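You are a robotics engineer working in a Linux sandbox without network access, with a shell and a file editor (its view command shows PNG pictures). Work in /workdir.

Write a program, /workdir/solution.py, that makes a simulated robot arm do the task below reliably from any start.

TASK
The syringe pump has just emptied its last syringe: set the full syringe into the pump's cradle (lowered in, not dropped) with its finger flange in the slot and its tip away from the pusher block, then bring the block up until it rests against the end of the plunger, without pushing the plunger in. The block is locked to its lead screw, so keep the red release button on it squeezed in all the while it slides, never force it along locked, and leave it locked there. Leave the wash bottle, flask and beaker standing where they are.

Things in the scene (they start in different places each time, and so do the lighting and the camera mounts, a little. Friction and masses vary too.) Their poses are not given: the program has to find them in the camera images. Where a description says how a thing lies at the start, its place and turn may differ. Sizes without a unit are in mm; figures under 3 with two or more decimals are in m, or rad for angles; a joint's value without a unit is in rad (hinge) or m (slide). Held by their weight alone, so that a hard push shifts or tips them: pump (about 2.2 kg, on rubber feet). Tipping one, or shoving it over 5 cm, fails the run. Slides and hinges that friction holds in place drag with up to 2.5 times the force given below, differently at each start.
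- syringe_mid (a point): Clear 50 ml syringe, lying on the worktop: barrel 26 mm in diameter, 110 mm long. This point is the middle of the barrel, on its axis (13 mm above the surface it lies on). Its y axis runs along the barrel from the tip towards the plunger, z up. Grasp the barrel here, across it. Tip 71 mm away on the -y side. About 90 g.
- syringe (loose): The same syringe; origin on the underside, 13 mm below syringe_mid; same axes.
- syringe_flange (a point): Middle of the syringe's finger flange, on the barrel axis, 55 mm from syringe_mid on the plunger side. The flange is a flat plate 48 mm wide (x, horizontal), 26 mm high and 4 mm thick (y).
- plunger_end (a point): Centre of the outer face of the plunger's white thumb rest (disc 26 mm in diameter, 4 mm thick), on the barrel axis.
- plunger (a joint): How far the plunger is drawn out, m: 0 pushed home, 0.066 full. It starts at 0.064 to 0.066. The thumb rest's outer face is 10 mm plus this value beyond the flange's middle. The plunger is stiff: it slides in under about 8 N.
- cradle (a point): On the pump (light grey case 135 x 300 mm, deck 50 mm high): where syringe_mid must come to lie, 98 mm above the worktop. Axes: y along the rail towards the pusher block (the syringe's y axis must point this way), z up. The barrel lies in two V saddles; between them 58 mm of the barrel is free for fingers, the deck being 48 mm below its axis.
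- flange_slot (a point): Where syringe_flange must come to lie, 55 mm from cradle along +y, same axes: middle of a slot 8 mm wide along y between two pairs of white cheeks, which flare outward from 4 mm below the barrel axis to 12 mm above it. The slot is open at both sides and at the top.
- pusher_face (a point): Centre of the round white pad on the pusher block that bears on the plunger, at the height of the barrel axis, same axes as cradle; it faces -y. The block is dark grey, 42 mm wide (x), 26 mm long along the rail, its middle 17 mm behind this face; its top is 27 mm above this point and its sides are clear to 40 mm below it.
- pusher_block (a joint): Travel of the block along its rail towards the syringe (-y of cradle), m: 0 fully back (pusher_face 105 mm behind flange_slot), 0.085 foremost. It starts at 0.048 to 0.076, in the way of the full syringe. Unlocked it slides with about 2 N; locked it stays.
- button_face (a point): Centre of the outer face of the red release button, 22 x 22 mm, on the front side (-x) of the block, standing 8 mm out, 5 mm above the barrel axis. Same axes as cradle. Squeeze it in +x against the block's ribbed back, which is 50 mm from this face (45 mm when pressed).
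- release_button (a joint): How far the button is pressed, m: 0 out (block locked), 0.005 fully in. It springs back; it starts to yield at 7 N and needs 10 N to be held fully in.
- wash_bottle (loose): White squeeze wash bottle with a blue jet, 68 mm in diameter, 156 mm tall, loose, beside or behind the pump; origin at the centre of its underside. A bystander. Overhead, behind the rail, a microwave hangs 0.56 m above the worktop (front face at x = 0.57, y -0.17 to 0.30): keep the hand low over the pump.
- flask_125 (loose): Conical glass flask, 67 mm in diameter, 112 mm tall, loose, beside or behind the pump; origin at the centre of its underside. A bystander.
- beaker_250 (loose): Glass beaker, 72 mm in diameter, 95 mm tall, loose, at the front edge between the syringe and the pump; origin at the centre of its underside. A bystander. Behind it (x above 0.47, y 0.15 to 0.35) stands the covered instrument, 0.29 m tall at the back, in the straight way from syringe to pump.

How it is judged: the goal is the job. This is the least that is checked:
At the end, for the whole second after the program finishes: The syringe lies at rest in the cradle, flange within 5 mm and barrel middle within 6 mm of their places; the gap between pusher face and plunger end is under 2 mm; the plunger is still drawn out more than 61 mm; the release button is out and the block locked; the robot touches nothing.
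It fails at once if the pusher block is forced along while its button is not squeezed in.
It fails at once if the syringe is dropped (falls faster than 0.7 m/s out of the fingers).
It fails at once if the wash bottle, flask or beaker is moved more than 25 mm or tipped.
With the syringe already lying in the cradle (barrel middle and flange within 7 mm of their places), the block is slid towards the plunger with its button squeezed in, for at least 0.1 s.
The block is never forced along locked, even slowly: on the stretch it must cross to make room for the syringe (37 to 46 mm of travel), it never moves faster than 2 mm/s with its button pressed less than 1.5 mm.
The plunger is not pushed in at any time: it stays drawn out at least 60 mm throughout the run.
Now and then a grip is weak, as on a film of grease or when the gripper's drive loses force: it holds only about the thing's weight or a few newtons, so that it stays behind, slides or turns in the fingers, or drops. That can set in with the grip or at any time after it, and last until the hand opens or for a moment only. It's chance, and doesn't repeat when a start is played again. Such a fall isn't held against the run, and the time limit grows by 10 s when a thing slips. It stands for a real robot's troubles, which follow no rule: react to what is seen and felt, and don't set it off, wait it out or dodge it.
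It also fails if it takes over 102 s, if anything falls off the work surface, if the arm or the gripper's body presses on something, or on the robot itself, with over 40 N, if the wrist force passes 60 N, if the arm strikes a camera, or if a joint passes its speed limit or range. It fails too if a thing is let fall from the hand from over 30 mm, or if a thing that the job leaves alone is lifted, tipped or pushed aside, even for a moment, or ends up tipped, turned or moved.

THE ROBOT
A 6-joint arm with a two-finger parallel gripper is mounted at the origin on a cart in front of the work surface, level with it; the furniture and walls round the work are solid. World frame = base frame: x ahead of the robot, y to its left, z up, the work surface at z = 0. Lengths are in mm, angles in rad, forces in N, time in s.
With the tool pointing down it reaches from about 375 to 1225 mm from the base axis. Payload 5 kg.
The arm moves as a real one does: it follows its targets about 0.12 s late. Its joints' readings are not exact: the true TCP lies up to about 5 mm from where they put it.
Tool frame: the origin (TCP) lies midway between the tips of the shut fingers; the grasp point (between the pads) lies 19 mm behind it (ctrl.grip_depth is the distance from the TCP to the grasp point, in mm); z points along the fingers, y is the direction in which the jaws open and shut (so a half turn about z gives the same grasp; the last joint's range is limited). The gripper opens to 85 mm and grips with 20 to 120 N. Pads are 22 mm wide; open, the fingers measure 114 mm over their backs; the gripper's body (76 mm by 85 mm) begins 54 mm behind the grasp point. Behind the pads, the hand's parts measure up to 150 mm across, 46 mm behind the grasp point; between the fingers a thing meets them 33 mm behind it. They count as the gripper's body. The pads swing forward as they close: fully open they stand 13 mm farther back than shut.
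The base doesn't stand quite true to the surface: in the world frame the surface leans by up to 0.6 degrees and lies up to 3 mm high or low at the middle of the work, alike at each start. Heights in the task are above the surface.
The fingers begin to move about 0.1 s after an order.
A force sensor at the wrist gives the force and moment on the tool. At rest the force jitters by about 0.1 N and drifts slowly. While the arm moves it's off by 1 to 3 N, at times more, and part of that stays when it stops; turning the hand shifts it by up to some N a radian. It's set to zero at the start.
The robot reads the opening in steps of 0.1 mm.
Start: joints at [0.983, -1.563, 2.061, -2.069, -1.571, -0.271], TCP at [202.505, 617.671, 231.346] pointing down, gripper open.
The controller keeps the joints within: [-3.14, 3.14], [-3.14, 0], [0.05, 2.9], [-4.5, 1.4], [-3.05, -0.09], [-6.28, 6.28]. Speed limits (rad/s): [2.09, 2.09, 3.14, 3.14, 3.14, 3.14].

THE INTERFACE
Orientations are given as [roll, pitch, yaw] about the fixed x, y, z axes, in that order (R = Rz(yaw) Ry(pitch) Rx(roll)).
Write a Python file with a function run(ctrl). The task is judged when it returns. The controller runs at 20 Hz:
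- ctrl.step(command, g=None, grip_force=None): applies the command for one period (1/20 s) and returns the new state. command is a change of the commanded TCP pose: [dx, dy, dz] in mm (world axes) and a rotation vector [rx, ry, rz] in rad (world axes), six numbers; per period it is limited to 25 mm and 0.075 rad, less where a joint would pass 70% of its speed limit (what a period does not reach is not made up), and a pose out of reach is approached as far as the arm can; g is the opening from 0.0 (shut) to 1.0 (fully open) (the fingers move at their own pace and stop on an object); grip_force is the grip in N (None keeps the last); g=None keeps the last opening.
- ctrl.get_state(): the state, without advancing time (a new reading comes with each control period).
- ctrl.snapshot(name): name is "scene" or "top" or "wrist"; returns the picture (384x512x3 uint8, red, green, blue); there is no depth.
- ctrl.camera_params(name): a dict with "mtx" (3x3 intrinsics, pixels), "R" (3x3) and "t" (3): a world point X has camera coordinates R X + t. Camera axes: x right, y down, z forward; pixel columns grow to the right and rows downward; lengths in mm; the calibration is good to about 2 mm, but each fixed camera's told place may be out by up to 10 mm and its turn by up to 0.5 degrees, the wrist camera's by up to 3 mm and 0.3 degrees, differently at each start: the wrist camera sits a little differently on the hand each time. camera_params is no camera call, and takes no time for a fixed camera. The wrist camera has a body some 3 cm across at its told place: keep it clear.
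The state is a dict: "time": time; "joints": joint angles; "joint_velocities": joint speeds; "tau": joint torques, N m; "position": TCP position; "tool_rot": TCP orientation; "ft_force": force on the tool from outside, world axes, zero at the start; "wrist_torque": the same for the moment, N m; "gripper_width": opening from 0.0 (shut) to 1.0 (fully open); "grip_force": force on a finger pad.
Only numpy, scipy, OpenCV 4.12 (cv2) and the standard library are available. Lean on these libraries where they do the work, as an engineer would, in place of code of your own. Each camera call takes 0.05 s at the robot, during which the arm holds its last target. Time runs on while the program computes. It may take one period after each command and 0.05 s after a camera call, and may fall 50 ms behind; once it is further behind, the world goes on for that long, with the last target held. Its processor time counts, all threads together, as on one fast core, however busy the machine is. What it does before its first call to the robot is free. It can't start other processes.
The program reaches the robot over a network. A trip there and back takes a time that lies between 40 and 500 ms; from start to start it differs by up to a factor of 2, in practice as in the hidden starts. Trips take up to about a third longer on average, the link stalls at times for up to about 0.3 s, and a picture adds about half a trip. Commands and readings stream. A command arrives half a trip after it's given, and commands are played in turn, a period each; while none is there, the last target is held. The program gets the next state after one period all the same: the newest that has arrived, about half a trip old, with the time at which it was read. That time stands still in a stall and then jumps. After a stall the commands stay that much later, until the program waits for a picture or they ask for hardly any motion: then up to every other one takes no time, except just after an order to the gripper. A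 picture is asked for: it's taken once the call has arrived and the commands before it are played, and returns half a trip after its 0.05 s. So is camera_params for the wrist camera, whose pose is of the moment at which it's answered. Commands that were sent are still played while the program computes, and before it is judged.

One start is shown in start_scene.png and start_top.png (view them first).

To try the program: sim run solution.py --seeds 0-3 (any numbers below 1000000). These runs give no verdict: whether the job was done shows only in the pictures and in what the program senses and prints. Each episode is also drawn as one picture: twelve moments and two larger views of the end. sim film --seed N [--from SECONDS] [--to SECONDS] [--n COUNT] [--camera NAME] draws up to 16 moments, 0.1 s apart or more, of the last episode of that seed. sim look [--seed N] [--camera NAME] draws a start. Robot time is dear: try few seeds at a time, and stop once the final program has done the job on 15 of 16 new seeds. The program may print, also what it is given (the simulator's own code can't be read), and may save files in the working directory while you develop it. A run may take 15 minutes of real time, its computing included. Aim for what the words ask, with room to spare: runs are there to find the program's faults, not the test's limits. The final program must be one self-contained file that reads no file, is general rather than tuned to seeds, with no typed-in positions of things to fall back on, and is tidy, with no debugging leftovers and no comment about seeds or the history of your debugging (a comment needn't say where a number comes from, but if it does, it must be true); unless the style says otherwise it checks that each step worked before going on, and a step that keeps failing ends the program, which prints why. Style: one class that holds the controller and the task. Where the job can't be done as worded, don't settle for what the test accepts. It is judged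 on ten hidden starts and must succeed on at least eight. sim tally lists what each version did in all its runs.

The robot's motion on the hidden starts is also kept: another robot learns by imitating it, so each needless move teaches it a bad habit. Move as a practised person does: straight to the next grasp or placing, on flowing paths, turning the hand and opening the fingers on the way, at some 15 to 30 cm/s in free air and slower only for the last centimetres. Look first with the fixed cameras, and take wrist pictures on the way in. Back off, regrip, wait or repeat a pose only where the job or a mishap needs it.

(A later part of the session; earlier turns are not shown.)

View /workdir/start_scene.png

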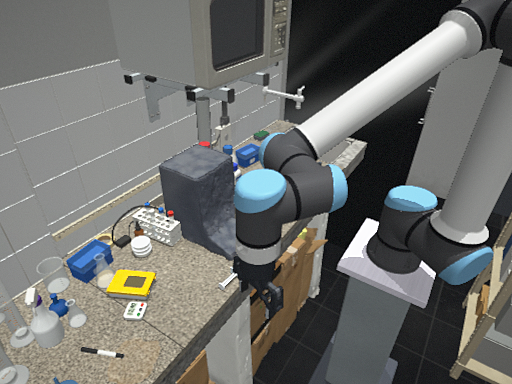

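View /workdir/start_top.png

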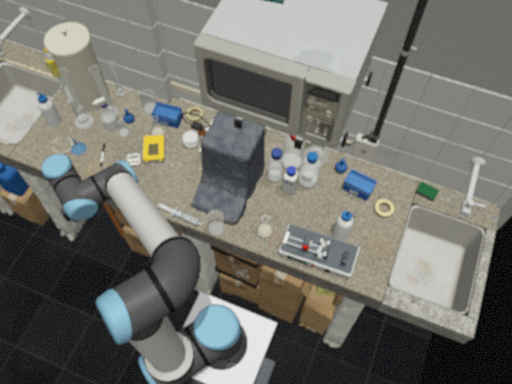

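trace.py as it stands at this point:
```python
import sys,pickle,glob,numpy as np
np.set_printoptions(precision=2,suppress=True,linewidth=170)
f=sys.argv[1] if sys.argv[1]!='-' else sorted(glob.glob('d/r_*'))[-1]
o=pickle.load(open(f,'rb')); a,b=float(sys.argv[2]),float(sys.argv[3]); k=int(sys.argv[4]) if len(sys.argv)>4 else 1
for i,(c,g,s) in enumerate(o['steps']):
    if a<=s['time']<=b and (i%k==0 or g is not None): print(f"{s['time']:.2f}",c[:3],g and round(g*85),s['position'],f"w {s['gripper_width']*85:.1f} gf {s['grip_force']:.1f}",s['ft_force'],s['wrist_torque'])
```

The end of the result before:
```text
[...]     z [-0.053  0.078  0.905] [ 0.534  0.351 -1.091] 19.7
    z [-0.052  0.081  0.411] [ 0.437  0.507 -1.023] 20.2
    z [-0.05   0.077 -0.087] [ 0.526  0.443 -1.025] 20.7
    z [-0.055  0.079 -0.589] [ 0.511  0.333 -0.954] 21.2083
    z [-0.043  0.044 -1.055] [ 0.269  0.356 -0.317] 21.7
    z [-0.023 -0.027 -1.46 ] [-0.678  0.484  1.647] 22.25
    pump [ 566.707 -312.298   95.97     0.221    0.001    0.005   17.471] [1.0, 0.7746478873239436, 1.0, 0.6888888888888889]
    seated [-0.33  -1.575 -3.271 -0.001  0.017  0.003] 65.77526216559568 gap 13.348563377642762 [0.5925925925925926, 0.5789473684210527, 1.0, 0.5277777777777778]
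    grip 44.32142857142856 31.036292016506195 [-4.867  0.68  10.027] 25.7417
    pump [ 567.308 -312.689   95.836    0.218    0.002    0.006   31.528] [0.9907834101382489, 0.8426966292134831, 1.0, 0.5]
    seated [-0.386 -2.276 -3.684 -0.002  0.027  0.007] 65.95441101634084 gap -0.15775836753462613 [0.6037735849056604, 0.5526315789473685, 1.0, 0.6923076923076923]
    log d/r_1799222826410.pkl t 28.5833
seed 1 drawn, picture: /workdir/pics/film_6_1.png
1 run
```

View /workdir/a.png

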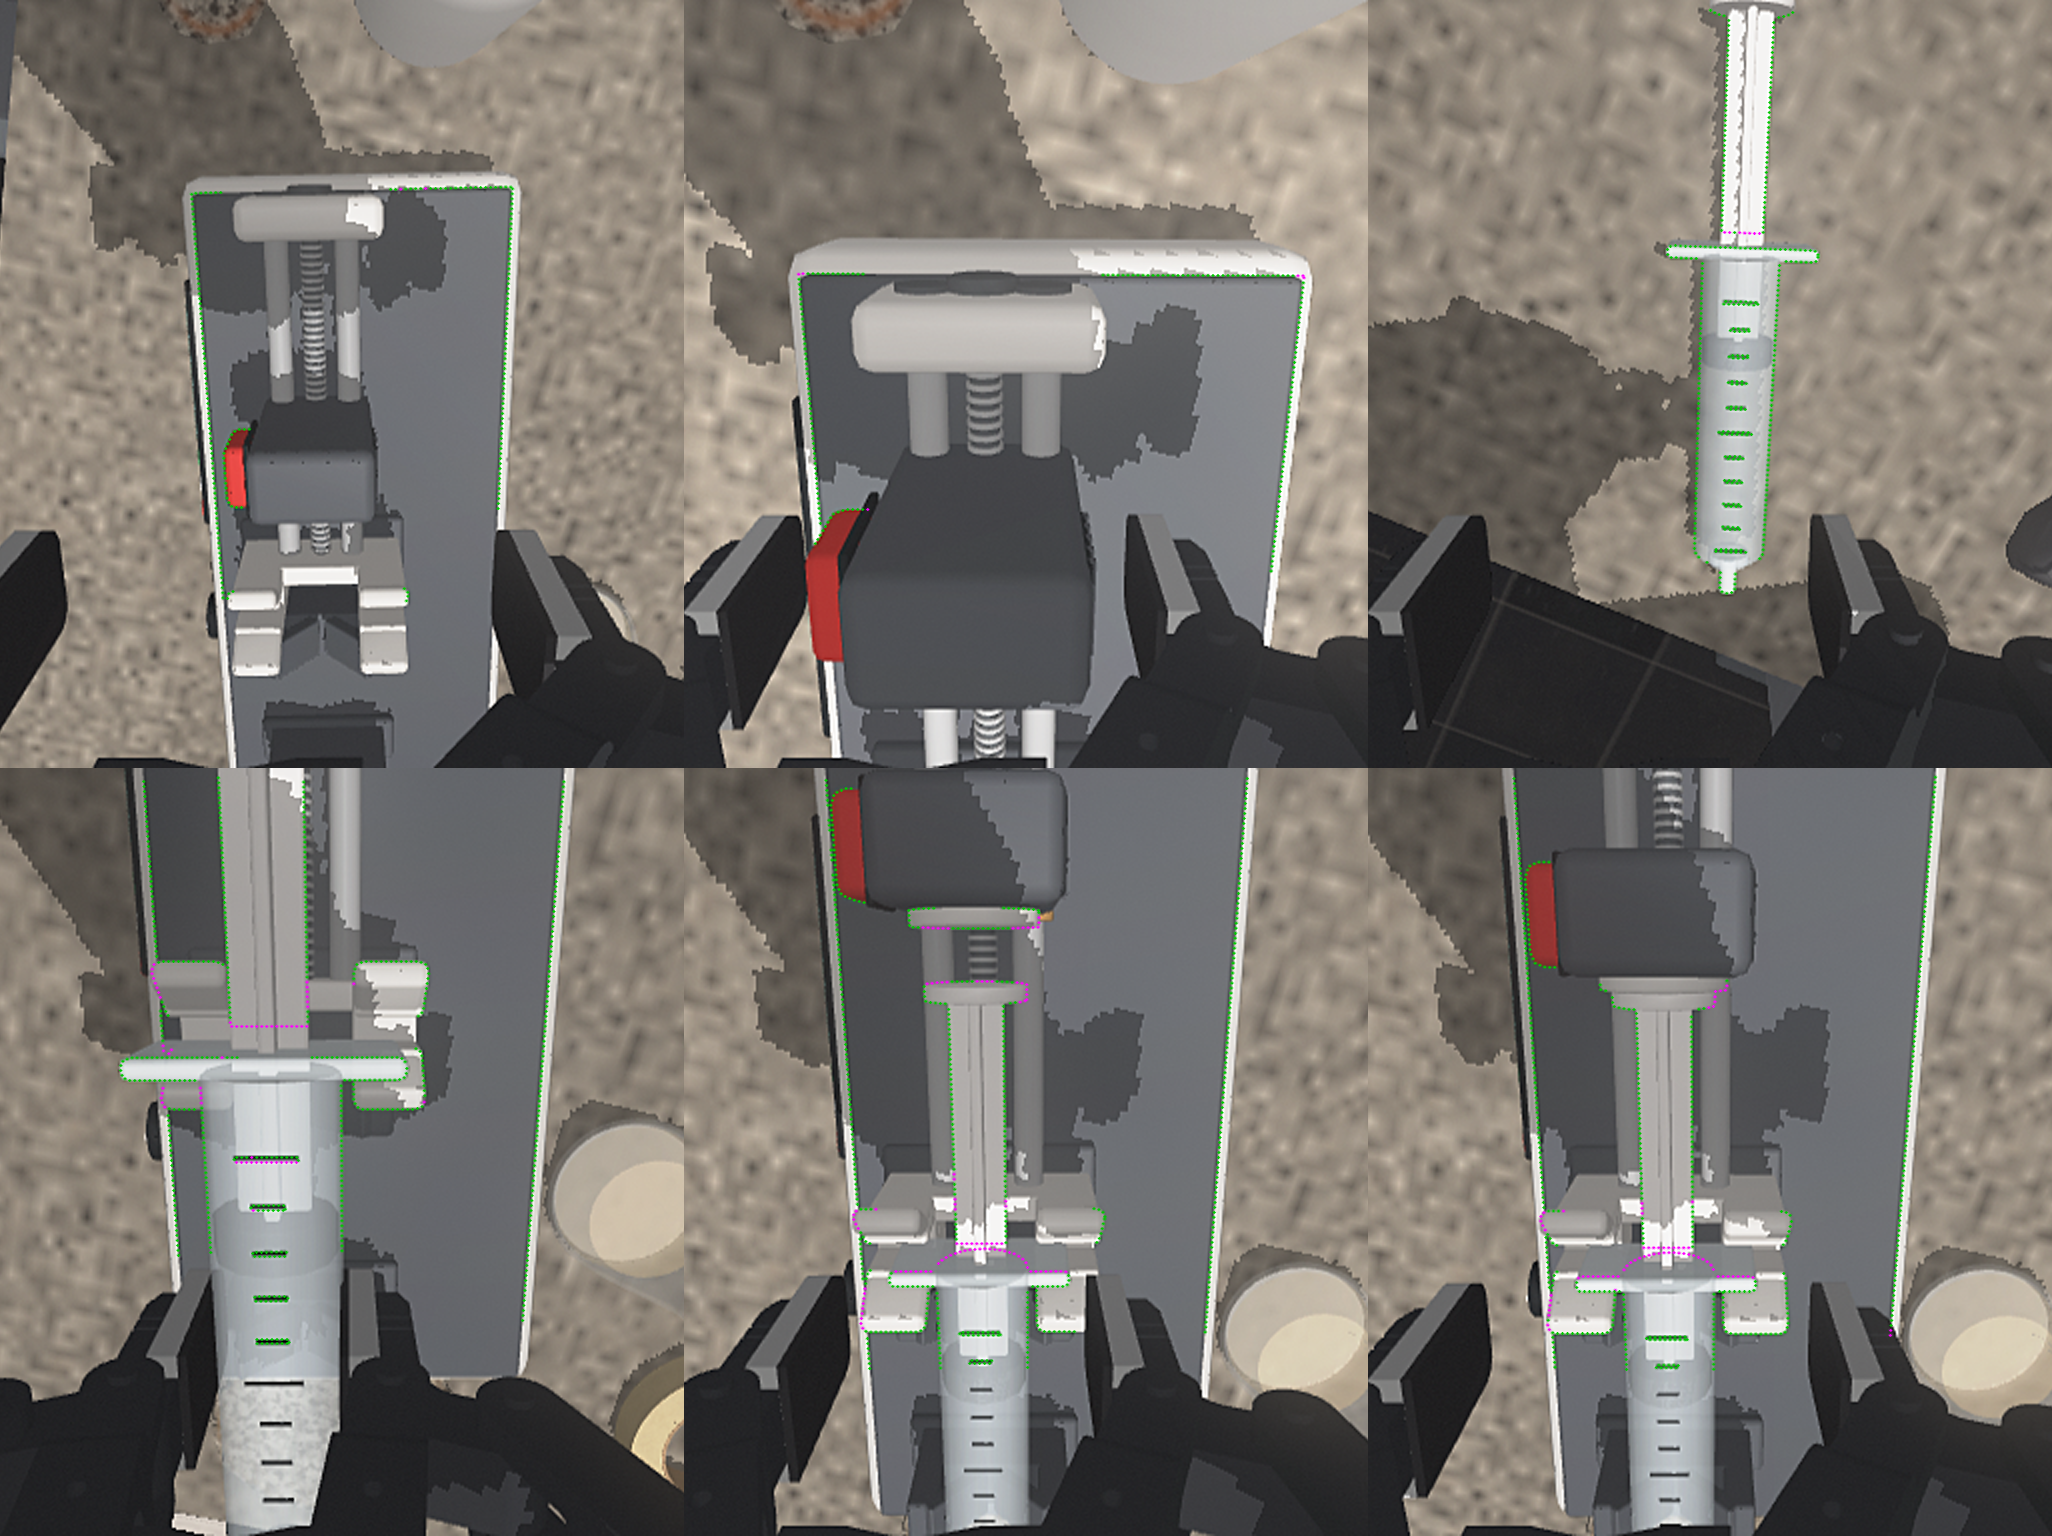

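```bash
cd /workdir; python3 trace.py - 4.9 8.3; echo; python3 trace.py - 12.6 14.4;echo; python3 trace.py - 14.4 19 8; echo; python3 trace.py - 21.6 22.9 2; echo; python3 trace.py - 24.9 27.6
```

View /workdir/pics/film_6_1.png

```text
4.94 [  0.82  -3.43 -10.79] None [ 534.26 -179.75  186.34] w 68.0 gf 0.0 [0.24 0.78 1.31] [ 0.05  0.02 -0.01]
4.98 [  0.7   -2.98 -12.1 ] None [ 534.69 -181.41  181.78] w 68.0 gf 0.0 [-0.41  0.14  1.99] [ 0.06  0.02 -0.  ]
5.05 [  0.47  -2.07 -12.26] None [ 535.6  -184.88  172.12] w 68.0 gf 0.0 [-0.8   0.59  0.98] [ 0.04  0.01 -0.01]
5.09 [  0.21  -1.02 -11.19] None [ 536.19 -187.38  164.49] w 68.0 gf 0.0 [-0.16  0.98  1.32] [ 0.02  0.01 -0.  ]
5.15 [ 0.01 -0.21 -9.49] None [ 537.11 -190.97  152.21] w 68.0 gf 0.0 [ 0.66 -0.34  1.13] [-0.04 -0.02 -0.01]
5.19 [-0.04  0.   -7.75] None [ 537.61 -193.16  142.62] w 68.0 gf 0.0 [ 0.77 -0.22  1.28] [-0.07 -0.01 -0.  ]
5.22 [-0.03  0.   -6.04] None [ 537.86 -194.51  134.85] w 68.0 gf 0.0 [ 0.86  1.14 -0.04] [-0.07 -0.03 -0.01]
5.30 [-0.02  0.   -4.77] None [ 538.03 -196.21  118.56] w 68.0 gf 0.0 [ 0.1 -0.5 -0.4] [-0.04 -0.01 -0.01]
5.34 [-0.02  0.   -3.69] None [ 537.98 -196.55  110.78] w 68.0 gf 0.0 [-0.25 -0.34 -1.07] [-0.03 -0.01 -0.01]
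5.39 [-0.01  0.   -2.56] None [ 537.89 -196.7   102.92] w 68.0 gf 0.0 [-0.43  0.23 -1.92] [-0.01 -0.   -0.01]
5.44 [-0.01  0.   -1.26] None [ 537.9  -196.8    96.65] w 68.0 gf 0.0 [ 0.78  0.52 -1.07] [-0.01 -0.01 -0.  ]
5.50 [-0.    0.   -0.35] None [ 537.83 -196.79   90.91] w 68.0 gf 0.0 [ 0.28  0.09 -0.66] [-0.01 -0.   -0.01]
5.55 [-0.    0.   -0.02] None [ 537.8  -196.78   87.38] w 68.0 gf 0.0 [ 0.98  0.39 -0.28] [ 0.    0.   -0.01]
5.58 [0. 0. 0.] 0.0 [ 537.77 -196.78   85.62] w 68.0 gf 0.0 [ 0.66  0.76 -0.8 ] [-0.01  0.   -0.  ]
5.65 [0. 0. 0.] None [ 537.77 -196.77   83.58] w 68.0 gf 0.0 [ 0.5   0.58 -0.79] [ 0.01  0.01 -0.  ]
5.67 [0. 0. 0.] None [ 537.78 -196.78   83.21] w 68.0 gf 0.0 [ 0.46  0.67 -0.37] [-0.01 -0.01  0.  ]
5.74 [0. 0. 0.] None [ 537.84 -196.82   82.76] w 67.4 gf 0.0 [ 0.2   0.71 -0.14] [-0.   -0.01 -0.01]
5.79 [0. 0. 0.] None [ 537.88 -196.85   82.68] w 61.0 gf 0.0 [ 0.3   0.46 -0.15] [-0.   -0.01 -0.  ]
5.84 [0. 0. 0.] None [ 537.9  -196.87   82.66] w 53.8 gf 3.7 [-7.7  -1.34  7.24] [-0.47  2.31 -0.01]
5.89 [0. 0. 0.] None [ 537.77 -197.06   82.74] w 46.4 gf 4.7 [-9.28 -0.97 10.07] [-0.44  2.74 -0.01]
5.95 [0. 0. 0.] None [ 538.13 -197.15   83.03] w 44.3 gf 31.4 [-2.87  1.1   8.61] [ 0.05  1.24 -0.02]
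5.99 [0. 0. 0.] None [ 538.13 -197.15   83.03] w 44.3 gf 31.5 [-2.75  1.15  8.78] [ 0.08  1.18 -0.02]
6.05 [0. 0. 0.] None [ 538.13 -197.15   83.03] w 44.3 gf 31.4 [-2.55  1.23  8.79] [ 0.08  1.18 -0.03]
6.09 [0. 0. 0.] None [ 538.13 -197.15   83.03] w 44.3 gf 31.4 [-2.58  1.15  8.7 ] [ 0.06  1.18 -0.02]
6.14 [-0.07  0.29  0.  ] None [ 538.13 -197.15   83.03] w 44.3 gf 31.4 [-2.66  1.09  8.78] [ 0.08  1.17 -0.03]
6.19 [-0.26  1.11  0.  ] None [ 538.13 -197.15   83.03] w 44.3 gf 31.4 [-2.5   1.07  8.71] [ 0.09  1.18 -0.02]
6.25 [-0.48  2.08  0.  ] None [ 538.14 -197.13   83.03] w 44.3 gf 31.4 [-2.44  0.81  8.64] [-0.03  1.14 -0.02]
6.29 [-0.64  2.77  0.  ] None [ 538.14 -197.01   83.05] w 44.3 gf 31.2 [-1.44 -1.38  6.76] [-0.61  0.91 -0.06]
6.35 [-0.68  2.92  0.  ] None [ 538.03 -196.6    83.07] w 44.3 gf 30.8 [-0.49 -3.66  4.11] [-1.11  0.62 -0.06]
6.39 [-0.68  2.92  0.  ] None [ 537.83 -195.68   83.08] w 44.3 gf 30.9 [-0.5  -3.4   4.62] [-1.13  0.63 -0.06]
6.45 [-0.68  2.92  0.  ] None [ 537.33 -193.51   83.08] w 44.3 gf 30.9 [-0.11 -3.65  4.65] [-1.11  0.69 -0.06]
6.49 [-0.68  2.92  0.  ] None [ 536.86 -191.49   83.09] w 44.3 gf 31.0 [-0.38 -3.84  4.86] [-1.11  0.71 -0.07]
6.54 [-0.68  2.92  0.  ] None [ 536.24 -188.8    83.1 ] w 44.3 gf 31.0 [-0.8  -3.04  5.66] [-1.08  0.75 -0.07]
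6.59 [-0.68  2.92  0.  ] None [ 535.59 -185.96   83.11] w 44.3 gf 31.1 [-1.08 -3.45  5.79] [-1.09  0.8  -0.07]
6.65 [-0.68  2.92  0.  ] None [ 534.81 -182.6    83.13] w 44.3 gf 31.1 [-1.07 -3.87  6.31] [-1.1   0.85 -0.08]
6.69 [-0.68  2.92  0.  ] None [ 534.25 -180.16   83.14] w 44.3 gf 31.1 [-1.82 -4.11  7.21] [-1.11  0.9  -0.07]
6.74 [-0.68  2.92  0.  ] None [ 533.59 -177.26   83.16] w 44.3 gf 31.1 [-1.43 -4.19  7.34] [-1.12  0.94 -0.07]
6.79 [-0.64  2.78  0.  ] None [ 532.92 -174.34   83.17] w 44.3 gf 31.2 [-1.93 -3.54  6.5 ] [-1.12  0.98 -0.07]
6.85 [-0.49  2.11  0.  ] None [ 532.14 -170.94   83.18] w 44.3 gf 31.2 [-1.82 -3.19  6.92] [-1.14  1.03 -0.07]
6.89 [-0.26  1.14  0.  ] None [ 531.58 -168.52   83.2 ] w 44.3 gf 31.2 [-1.81 -4.08  7.43] [-1.14  1.06 -0.07]
6.93 [-0.07  0.31  0.  ] None [ 531.03 -166.12   83.21] w 44.3 gf 31.2 [-2.88 -3.38  7.96] [-1.13  1.1  -0.08]
6.99 [-0.    0.01  0.  ] None [ 530.32 -163.06   83.22] w 44.3 gf 31.3 [-2.21 -3.25  8.37] [-1.07  1.14 -0.06]
7.04 [0. 0. 0.] 66 [ 529.84 -161.01   83.23] w 44.3 gf 31.3 [-2.06 -2.86  8.59] [-1.05  1.15 -0.08]
7.09 [0. 0. 0.] None [ 529.54 -159.69   83.24] w 44.3 gf 31.4 [-2.41 -3.1   8.69] [-1.05  1.17 -0.08]
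7.15 [0. 0. 0.] None [ 529.37 -158.95   83.24] w 44.3 gf 31.3 [-2.53 -3.06  8.8 ] [-1.07  1.19 -0.08]
7.18 [0. 0. 0.] None [ 529.33 -158.76   83.25] w 44.3 gf 31.3 [-2.74 -3.48  8.45] [-1.09  1.18 -0.07]
7.24 [0. 0. 0.] None [ 528.86 -158.42   82.89] w 50.1 gf 3.9 [-6.67 -4.81 -6.09] [-1.3   1.76  0.04]
7.29 [0. 0. 0.] None [ 528.72 -158.     82.6 ] w 57.4 gf 0.0 [ 0.38  0.29 -0.09] [ 0.02 -0.   -0.01]
7.34 [0. 0. 0.] None [ 528.88 -157.98   82.68] w 64.5 gf 0.0 [0.22 0.59 0.24] [ 0.   -0.01 -0.  ]
7.38 [0. 0. 0.] None [ 528.92 -157.99   82.71] w 66.0 gf 0.0 [0.3  0.49 0.14] [-0.   -0.   -0.01]
7.62 [0.   0.   0.31] None [ 528.94 -157.97   82.71] w 66.0 gf 0.0 [ 0.38  0.6  -0.  ] [ 0.01 -0.   -0.  ]
7.68 [0.   0.   1.17] None [ 528.94 -157.97   82.71] w 66.0 gf 0.0 [0.3  0.36 0.14] [-0.   -0.01 -0.  ]
7.72 [0.   0.   2.63] None [ 528.94 -157.97   82.72] w 66.0 gf 0.0 [ 0.38  0.44 -0.04] [ 0.01 -0.01 -0.  ]
7.78 [0.   0.   4.36] None [ 528.91 -157.96   82.86] w 66.0 gf 0.0 [ 0.21  0.16 -0.12] [-0.01 -0.   -0.01]
7.82 [0.   0.   6.12] None [ 528.88 -157.93   83.16] w 66.0 gf 0.0 [0.08 0.52 0.2 ] [-0.   -0.01  0.  ]
7.88 [0.   0.   7.87] None [ 528.82 -157.9    84.55] w 66.0 gf 0.0 [ 0.38  0.68 -0.92] [-0.01 -0.01 -0.  ]
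7.93 [0.   0.   9.62] None [ 528.75 -157.87   87.61] w 66.0 gf 0.0 [ 0.28  0.07 -0.62] [-0.  0. -0.]
7.97 [ 0.    0.   11.18] None [ 528.73 -157.85   91.09] w 66.0 gf 0.0 [ 0.67  0.85 -0.59] [-0.   -0.   -0.01]
8.03 [ 0.    0.   11.67] None [ 528.72 -157.85   97.92] w 66.0 gf 0.0 [-0.33  1.41 -1.3 ] [ 0. -0. -0.]
8.08 [-0.02  0.06 11.09] None [ 528.75 -157.87  105.64] w 66.0 gf 0.0 [-0.17  0.83 -0.75] [ 0.   -0.01 -0.  ]
8.12 [-0.21  0.81  9.94] None [ 528.78 -157.89  111.73] w 66.0 gf 0.0 [ 0.74  1.07 -0.71] [-0.   -0.   -0.01]
8.16 [-0.44  1.72  8.92] None [ 528.86 -157.94  120.19] w 66.0 gf 0.0 [ 1.37  0.12 -0.94] [-0. -0. -0.]
8.22 [-0.71  2.78  8.17] None [ 529.02 -158.01  134.8 ] w 66.0 gf 0.0 [ 0.05  0.81 -0.35] [-0.03 -0.02 -0.01]
8.28 [-1.    3.88  7.24] None [ 529.07 -157.79  145.63] w 66.0 gf 0.0 [-0.18  0.45  0.85] [-0.05 -0.02 -0.01]

12.62 [ 0.    0.   -3.19] None [485.23 480.28  31.79] w 50.0 gf 0.0 [-0.76 -0.51 -0.55] [-0.02 -0.   -0.  ]
12.66 [ 0.    0.   -2.99] None [485.25 480.06  27.07] w 50.0 gf 0.0 [-0.77 -0.54 -0.06] [-0.02  0.01  0.01]
12.72 [ 0.    0.   -2.58] None [485.22 479.87  20.48] w 50.0 gf 0.0 [-1.42 -0.97  0.45] [-0.01  0.01  0.  ]
12.78 [ 0.    0.   -1.77] None [485.22 479.82  15.44] w 50.0 gf 0.0 [-1.11 -0.48  0.29] [-0.01  0.01  0.  ]
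12.82 [ 0.    0.   -0.78] None [485.26 479.84  12.52] w 50.0 gf 0.0 [-0.49 -0.07 -0.12] [ 0.01  0.   -0.01]
12.87 [ 0.    0.   -0.19] None [485.28 479.86   9.49] w 50.0 gf 0.0 [-0.35 -0.2  -0.51] [-0.    0.01 -0.  ]
12.92 [0. 0. 0.] 0.0 [485.28 479.85   7.04] w 50.0 gf 0.0 [-0.32 -0.    0.17] [-0.01  0.   -0.01]
12.97 [0. 0. 0.] None [485.26 479.84   5.12] w 50.0 gf 0.0 [-0.53 -0.13 -0.07] [-0.01  0.01  0.  ]
13.00 [0. 0. 0.] None [485.26 479.84   4.62] w 50.0 gf 0.0 [-0.78 -0.6   0.04] [-0. -0. -0.]
13.07 [0. 0. 0.] None [485.29 479.87   3.89] w 48.5 gf 0.0 [-0.84  0.1   0.03] [-0.   -0.01 -0.  ]
13.12 [0. 0. 0.] None [485.32 479.89   3.76] w 41.7 gf 0.0 [-0.64  0.05  0.12] [-0.01 -0.01 -0.  ]
13.17 [0. 0. 0.] None [485.35 479.91   3.73] w 35.6 gf 0.0 [-0.84  0.03  0.19] [ 0. -0. -0.]
13.22 [0. 0. 0.] None [485.36 479.92   3.72] w 28.0 gf 0.0 [-0.64 -0.34  0.21] [-0.   -0.01 -0.01]
13.28 [0. 0. 0.] None [485.47 479.99   3.84] w 24.7 gf 29.3 [-1.67 -0.51  2.6 ] [-0.1   0.25 -0.  ]
13.32 [0. 0. 0.] None [485.47 479.99   3.84] w 24.7 gf 29.3 [-1.28 -0.32  2.53] [-0.07  0.15 -0.  ]
13.37 [0. 0. 0.] None [485.47 479.99   3.84] w 24.7 gf 29.3 [-1.1  -0.36  2.53] [-0.08  0.15 -0.  ]
13.42 [0. 0. 0.] None [485.47 479.99   3.84] w 24.7 gf 29.3 [-1.24 -0.33  2.4 ] [-0.07  0.14 -0.  ]
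13.47 [0.   0.   0.31] None [485.47 479.98   3.84] w 24.7 gf 29.3 [-1.12 -0.37  2.46] [-0.06  0.13 -0.  ]
13.53 [0.   0.   1.17] None [485.46 479.99   3.84] w 24.7 gf 29.3 [-1.2  -0.32  2.29] [-0.06  0.15  0.  ]
13.57 [0.   0.   2.63] None [485.47 479.99   3.84] w 24.7 gf 29.3 [-1.04 -0.26  2.03] [-0.03  0.1  -0.  ]
13.62 [0.   0.   4.36] None [485.41 479.95   3.94] w 24.7 gf 29.5 [-0.5  -0.1  -1.13] [ 0.   -0.01 -0.  ]
13.68 [0.   0.   6.12] None [485.26 479.85   4.4 ] w 24.7 gf 29.5 [-0.71 -0.32 -1.71] [-0.02  0.02 -0.  ]
13.72 [0.   0.   7.87] None [485.19 479.8    5.49] w 24.7 gf 29.5 [-1.09 -0.25 -2.31] [-0.    0.03  0.  ]
13.77 [0.   0.   9.62] None [485.12 479.75   7.96] w 24.7 gf 29.5 [-0.28 -0.21 -2.26] [-0.01  0.03 -0.  ]
13.82 [ 0.    0.   11.36] None [485.08 479.72  11.99] w 24.7 gf 29.5 [-0.03 -1.06 -3.09] [-0.    0.02  0.  ]
13.87 [ 0.    0.   12.36] None [485.07 479.71  17.7 ] w 24.7 gf 29.5 [-0.24 -0.22 -2.63] [-0.01  0.02 -0.  ]
13.93 [ 0.    0.   12.19] None [485.08 479.72  26.55] w 24.7 gf 29.5 [-0.85  0.08 -2.18] [-0.01  0.03 -0.  ]
13.97 [-0.01 -0.05 11.16] None [485.12 479.74  34.32] w 24.7 gf 29.5 [-1.02  0.52 -2.17] [-0.    0.02  0.01]
14.02 [-0.11 -0.52 10.06] None [485.19 479.79  45.01] w 24.7 gf 29.5 [-0.72 -1.14 -2.51] [-0.01  0.02  0.  ]
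14.07 [-0.24 -1.09  9.24] None [485.32 479.88  58.6 ] w 24.7 gf 29.5 [-0.31 -0.3  -1.1 ] [ 0.    0.03 -0.  ]
14.12 [-0.37 -1.69  8.5 ] None [485.43 479.94  68.38] w 24.7 gf 29.5 [-0.21 -0.21 -1.06] [0.01 0.02 0.01]
14.17 [-0.5  -2.28  7.57] None [485.49 479.81  79.57] w 24.7 gf 29.5 [0.12 0.11 1.76] [ 0.03  0.01 -0.  ]
14.22 [-0.63 -2.89  6.78] None [485.39 479.17  91.58] w 24.7 gf 29.5 [-1.42 -0.09  1.35] [ 0.04  0.02 -0.  ]
14.25 [-0.75 -3.45  5.85] None [485.29 478.68  96.38] w 24.7 gf 29.5 [-0.83 -0.66  1.11] [ 0.03  0.   -0.  ]
14.32 [-0.88 -4.07  5.  ] None [484.77 476.37 109.48] w 24.7 gf 29.5 [-1.35  0.69  0.02] [0.05 0.01 0.  ]
14.37 [-0.99 -4.56  4.07] None [484.35 474.53 115.93] w 24.7 gf 29.5 [-1.07  0.12  0.  ] [0.05 0.01 0.  ]

14.47 [-1.29 -5.93  2.44] None [482.88 467.83 129.9 ] w 24.7 gf 29.5 [-1.52  1.78 -0.95] [0.04 0.02 0.  ]
14.86 [-1.79 -8.26  1.85] None [472.51 420.4  151.97] w 24.7 gf 29.5 [-0.19 -0.2   0.49] [-0.01  0.02 -0.  ]
15.28 [ -0.43 -11.38   1.56] None [458.61 349.11 167.21] w 24.7 gf 29.5 [-0.6   1.49 -1.55] [0.03 0.04 0.01]
15.67 [  0.   -12.11   1.44] None [455.17 260.99 179.39] w 24.7 gf 29.5 [-0.58 -2.16 -1.97] [-0.46 -0.01  0.  ]
16.06 [  2.26 -13.53   0.56] None [455.49 173.87 189.61] w 24.7 gf 29.5 [-0.49 -0.89 -2.76] [0.01 0.04 0.  ]
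16.48 [  3.49 -13.56   0.  ] None [472.45  63.87 194.86] w 24.7 gf 29.5 [-0.54  0.85 -2.27] [-0.02  0.01  0.  ]
16.88 [  3.49 -13.56   0.  ] None [500.24 -44.49 194.97] w 24.7 gf 29.5 [ 0.02  1.09 -1.52] [-0.03 -0.01 -0.01]
17.27 [  3.37 -13.29  -1.52] None [ 527.57 -150.68  195.  ] w 24.7 gf 29.5 [ 0.19 -0.73 -2.3 ] [-0.02 -0.01 -0.01]
17.66 [ 1.58 -6.91 -5.55] None [ 553.23 -251.97  182.35] w 24.7 gf 29.5 [-0.1   0.26 -0.67] [-0.11 -0.03 -0.  ]
18.07 [0. 0. 0.] None [ 566.04 -308.93  142.39] w 24.7 gf 29.5 [ 1.06  0.33 -1.37] [-0.15 -0.03 -0.01]
18.71 [ 0.02 -0.09 -5.65] None [ 567.23 -312.59  130.01] w 24.7 gf 29.5 [ 0.53 -0.58 -0.1 ] [-0.01 -0.01 -0.01]

21.60 [0. 0. 0.] None [ 567.11 -313.1    85.68] w 24.7 gf 29.5 [ 0.18  0.32 -0.5 ] [0.01 0.06 0.  ]
21.70 [0. 0. 0.] None [ 567.11 -313.11   85.66] w 24.7 gf 29.5 [ 0.27  0.36 -0.32] [ 0.03  0.08 -0.  ]
21.79 [-0.   -0.   -0.17] None [ 567.11 -313.1    85.65] w 24.7 gf 29.5 [ 0.3   0.58 -0.41] [0.03 0.08 0.01]
21.90 [-0. -0. -0.] None [ 567.11 -313.11   85.61] w 24.7 gf 29.5 [ 0.12  0.43 -0.03] [0.03 0.12 0.  ]
22.00 [0. 0. 0.] None [ 567.13 -313.15   85.4 ] w 24.7 gf 29.6 [-0.37  0.18  0.89] [0.03 0.24 0.03]
22.10 [0. 0. 0.] None [ 567.14 -313.18   85.28] w 24.7 gf 29.7 [-0.6   0.41  1.59] [0.08 0.34 0.03]
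22.21 [0. 0. 0.] None [ 567.14 -313.19   85.26] w 24.7 gf 29.7 [-0.65  0.42  1.59] [0.09 0.36 0.03]
22.31 [-0.   -0.   -0.16] None [ 567.15 -313.19   85.25] w 24.7 gf 29.7 [-0.72  0.41  1.56] [0.1  0.36 0.03]
22.41 [-0.   -0.   -0.17] None [ 567.15 -313.19   85.25] w 24.7 gf 29.7 [-0.84  0.5   1.68] [0.11 0.37 0.03]
22.50 [0. 0. 0.] 50 [ 567.16 -313.22   85.15] w 24.7 gf 30.0 [-2.32  1.16  4.99] [0.31 0.77 0.01]
22.61 [0. 0. 0.] None [ 567.2  -313.28   85.03] w 24.7 gf 30.4 [-4.11  2.42  9.02] [ 0.64  1.32 -0.02]
22.70 [0. 0. 0.] None [ 567.2  -313.24   84.9 ] w 30.7 gf 0.0 [0.35 0.24 0.21] [ 0.03  0.01 -0.  ]
22.81 [0.  0.  0.3] None [ 567.16 -313.15   84.73] w 46.6 gf 0.0 [0.61 0.57 0.25] [ 0.03 -0.    0.  ]
22.89 [0.01 0.02 2.63] None [ 567.16 -313.16   84.72] w 50.0 gf 0.0 [0.65 0.67 0.08] [ 0.02 -0.   -0.  ]

24.90 [-0.03  0.   -6.39] None [ 532.19 -163.89  121.62] w 68.0 gf 0.0 [ 0.66  1.65 -0.38] [ 0.15  0.04 -0.01]
24.94 [-0.03  0.   -5.51] None [ 531.41 -160.84  117.3 ] w 68.0 gf 0.0 [ 0.42  1.78 -0.14] [ 0.13  0.03 -0.01]
25.00 [-0.02  0.   -4.39] None [ 530.79 -158.45  110.5 ] w 68.0 gf 0.0 [ 1.08  0.65 -0.06] [ 0.09  0.02 -0.02]
25.05 [-0.02  0.   -3.26] None [ 530.52 -157.57  104.36] w 68.0 gf 0.0 [0.09 0.93 0.14] [0.04 0.01 0.  ]
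25.09 [-0.01  0.   -2.13] None [ 530.37 -157.23   99.42] w 68.0 gf 0.0 [1.14 0.83 0.35] [ 0.02 -0.   -0.01]
25.14 [-0.    0.   -0.88] None [ 530.28 -157.08   94.15] w 68.0 gf 0.0 [1.26 0.66 0.12] [ 0.01 -0.   -0.01]
25.19 [-0.    0.   -0.22] None [ 530.14 -156.96   89.72] w 68.0 gf 0.0 [ 0.97  0.27 -0.55] [ 0.01  0.01 -0.  ]
25.24 [0. 0. 0.] 0.0 [ 530.07 -156.92   86.47] w 68.0 gf 0.0 [ 0.26  0.17 -0.23] [-0.    0.01 -0.01]
25.29 [0. 0. 0.] None [ 530.02 -156.89   84.25] w 68.0 gf 0.0 [ 0.63  0.59 -0.21] [ 0.01  0.   -0.01]
25.35 [0. 0. 0.] None [ 530.02 -156.9    82.9 ] w 68.0 gf 0.0 [ 0.35  0.46 -0.41] [ 0.   -0.   -0.01]
25.40 [0. 0. 0.] None [ 530.05 -156.92   82.43] w 66.6 gf 0.0 [ 0.45  0.52 -0.15] [ 0.   -0.   -0.01]
25.43 [0. 0. 0.] None [ 530.09 -156.94   82.31] w 62.2 gf 0.0 [0.52 0.47 0.06] [ 0.   -0.01 -0.  ]
25.50 [0. 0. 0.] None [ 530.08 -157.01   82.23] w 52.6 gf 3.9 [-7.84 -0.94  8.08] [-0.37  2.34 -0.02]
25.53 [0. 0. 0.] None [ 530.   -157.11   82.26] w 47.7 gf 4.6 [-8.57 -1.01  9.7 ] [-0.43  2.64 -0.01]
25.59 [0. 0. 0.] None [ 530.26 -157.23   82.51] w 44.3 gf 31.0 [-5.55  1.3  10.22] [0.15 1.99 0.  ]
25.64 [0. 0. 0.] None [ 530.25 -157.22   82.51] w 44.3 gf 31.0 [-4.81  0.73 10.17] [-0.    1.81 -0.  ]
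25.69 [0. 0. 0.] None [ 530.24 -157.22   82.51] w 44.3 gf 31.0 [-4.76  0.79 10.  ] [-0.02  1.79 -0.02]
25.74 [0. 0. 0.] None [ 530.25 -157.22   82.51] w 44.3 gf 31.0 [-4.87  0.68 10.03] [-0.01  1.79 -0.01]
25.79 [ 0.06 -0.28 -0.  ] None [ 530.24 -157.22   82.51] w 44.3 gf 31.0 [-4.78  0.69  9.91] [-0.02  1.79 -0.01]
25.84 [ 0.17 -0.76 -0.  ] None [ 530.25 -157.23   82.51] w 44.3 gf 31.0 [-4.76  0.74  9.9 ] [-0.01  1.79 -0.01]
25.90 [ 0.28 -1.25 -0.  ] None [ 530.25 -157.26   82.51] w 44.3 gf 31.1 [-5.    1.41 10.48] [ 0.15  1.84 -0.  ]
25.93 [ 0.33 -1.46 -0.  ] None [ 530.24 -157.32   82.5 ] w 44.3 gf 31.2 [-5.21  2.5  11.31] [0.43 1.96 0.  ]
25.99 [ 0.33 -1.46 -0.  ] None [ 530.33 -157.69   82.49] w 44.3 gf 31.3 [-6.07  2.6  12.05] [ 0.49  2.06 -0.  ]
26.04 [ 0.33 -1.46 -0.  ] None [ 530.5  -158.45   82.5 ] w 44.3 gf 31.3 [-5.69  2.56 11.88] [0.49 2.06 0.01]
26.09 [ 0.33 -1.46 -0.  ] None [ 530.75 -159.55   82.49] w 44.3 gf 31.2 [-5.21  2.51 11.58] [ 0.48  2.05 -0.  ]
26.15 [ 0.32 -1.4  -0.  ] None [ 531.09 -161.08   82.48] w 44.3 gf 31.2 [-5.86  2.29 11.06] [ 0.47  2.04 -0.  ]
26.19 [ 0.24 -1.08 -0.  ] None [ 531.36 -162.26   82.48] w 44.3 gf 31.2 [-5.8   2.55 11.1 ] [0.47 2.02 0.  ]
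26.24 [ 0.16 -0.69 -0.  ] None [ 531.68 -163.69   82.47] w 44.3 gf 31.2 [-5.13  2.41 10.86] [ 0.48  1.99 -0.  ]
26.28 [ 0.08 -0.36 -0.  ] None [ 531.94 -164.86   82.47] w 44.3 gf 31.1 [-5.33  2.16 10.75] [0.44 1.98 0.01]
26.33 [ 0.07 -0.29 -0.  ] None [ 532.22 -166.11   82.46] w 44.3 gf 31.1 [-5.14  2.53 10.81] [0.44 1.95 0.  ]
26.39 [ 0.07 -0.29 -0.  ] None [ 532.49 -167.31   82.45] w 44.3 gf 31.1 [-5.58  2.21 10.42] [0.44 1.93 0.  ]
26.45 [ 0.07 -0.29 -0.  ] None [ 532.68 -168.15   82.45] w 44.3 gf 31.1 [-5.53  2.35 10.46] [0.44 1.91 0.01]
26.49 [ 0.07 -0.29 -0.  ] None [ 532.78 -168.57   82.45] w 44.3 gf 31.1 [-5.33  2.42 10.29] [0.46 1.91 0.02]
26.54 [ 0.07 -0.29 -0.  ] None [ 532.86 -168.95   82.44] w 44.3 gf 31.1 [-5.4   2.42 10.37] [0.46 1.89 0.  ]
26.60 [ 0.06 -0.25 -0.  ] None [ 532.94 -169.33   82.44] w 44.3 gf 31.1 [-5.24  2.62 10.38] [0.46 1.87 0.01]
26.64 [ 0.04 -0.2  -0.  ] None [ 533.   -169.58   82.44] w 44.3 gf 31.1 [-5.14  2.51 10.61] [0.47 1.88 0.  ]
26.69 [ 0.03 -0.15 -0.  ] None [ 533.06 -169.88   82.44] w 44.3 gf 31.1 [-5.43  2.37 10.69] [0.46 1.86 0.01]
26.74 [ 0.03 -0.14 -0.  ] None [ 533.12 -170.15   82.43] w 44.3 gf 31.1 [-5.19  2.3  10.47] [0.47 1.85 0.02]
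26.79 [ 0.02 -0.09 -0.  ] None [ 533.18 -170.39   82.43] w 44.3 gf 31.2 [-5.35  2.87 10.9 ] [0.57 1.89 0.01]
26.80 [ 0.01 -0.04 -0.  ] None [ 533.19 -170.43   82.44] w 44.3 gf 31.2 [-5.49  2.64 10.93] [0.57 1.89 0.02]
26.80 [0. 0. 0.] 66 [ 533.19 -170.43   82.44] w 44.3 gf 31.2 [-5.49  2.64 10.93] [0.57 1.89 0.02]
26.94 [0. 0. 0.] None [ 533.29 -170.89   82.43] w 44.3 gf 31.2 [-5.34  2.95 10.66] [0.55 1.88 0.02]
26.99 [0. 0. 0.] None [ 533.31 -170.97   82.43] w 44.3 gf 31.2 [-5.15  3.02 10.71] [0.57 1.88 0.02]
27.05 [0. 0. 0.] None [ 533.33 -171.03   82.44] w 44.3 gf 31.2 [-5.28  2.95 10.82] [0.56 1.88 0.01]
27.09 [0. 0. 0.] None [ 533.32 -171.05   82.43] w 44.9 gf 6.6 [-5.96  0.65  4.08] [-0.1   1.9  -0.02]
27.15 [0. 0. 0.] None [ 532.79 -170.91   81.95] w 52.6 gf 0.4 [-2.21  0.37 -2.92] [ 0.03  0.46 -0.01]
27.19 [ 0.  -0.   0.3] None [ 533.02 -170.86   82.  ] w 58.7 gf 0.0 [0.55 0.63 0.02] [ 0.01 -0.02 -0.01]
27.24 [ 0.01 -0.    1.17] None [ 533.25 -170.96   82.15] w 65.2 gf 0.0 [0.5  0.61 0.29] [-0.01 -0.02 -0.  ]
27.29 [ 0.01 -0.    2.63] None [ 533.3  -170.98   82.19] w 66.0 gf 0.0 [ 0.57  0.53 -0.1 ] [-0.01 -0.01 -0.01]
27.33 [ 0.02 -0.    4.37] None [ 533.31 -170.98   82.2 ] w 66.0 gf 0.0 [ 0.46  0.39 -0.13] [-0.01 -0.01 -0.01]
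27.39 [ 0.03 -0.    6.11] None [ 533.29 -170.96   82.34] w 66.0 gf 0.0 [ 0.38  0.62 -0.32] [ 0.  0. -0.]
27.45 [ 0.04 -0.    7.11] None [ 533.23 -170.93   83.06] w 66.0 gf 0.0 [ 0.49  0.71 -1.11] [-0.01  0.01 -0.01]
27.50 [ 0.09 -0.2   7.15] None [ 533.18 -170.89   84.69] w 66.0 gf 0.0 [ 0.22  0.27 -0.47] [ 0.   -0.   -0.01]
27.54 [ 0.44 -1.65  6.36] None [ 533.15 -170.86   87.08] w 66.0 gf 0.0 [ 0.97  0.33 -0.72] [ 0.01  0.01 -0.01]
27.59 [ 0.83 -3.28  5.39] None [ 533.16 -170.85   91.37] w 66.0 gf 0.0 [ 0.78  0.78 -0.94] [ 0.01  0.01 -0.  ]
```

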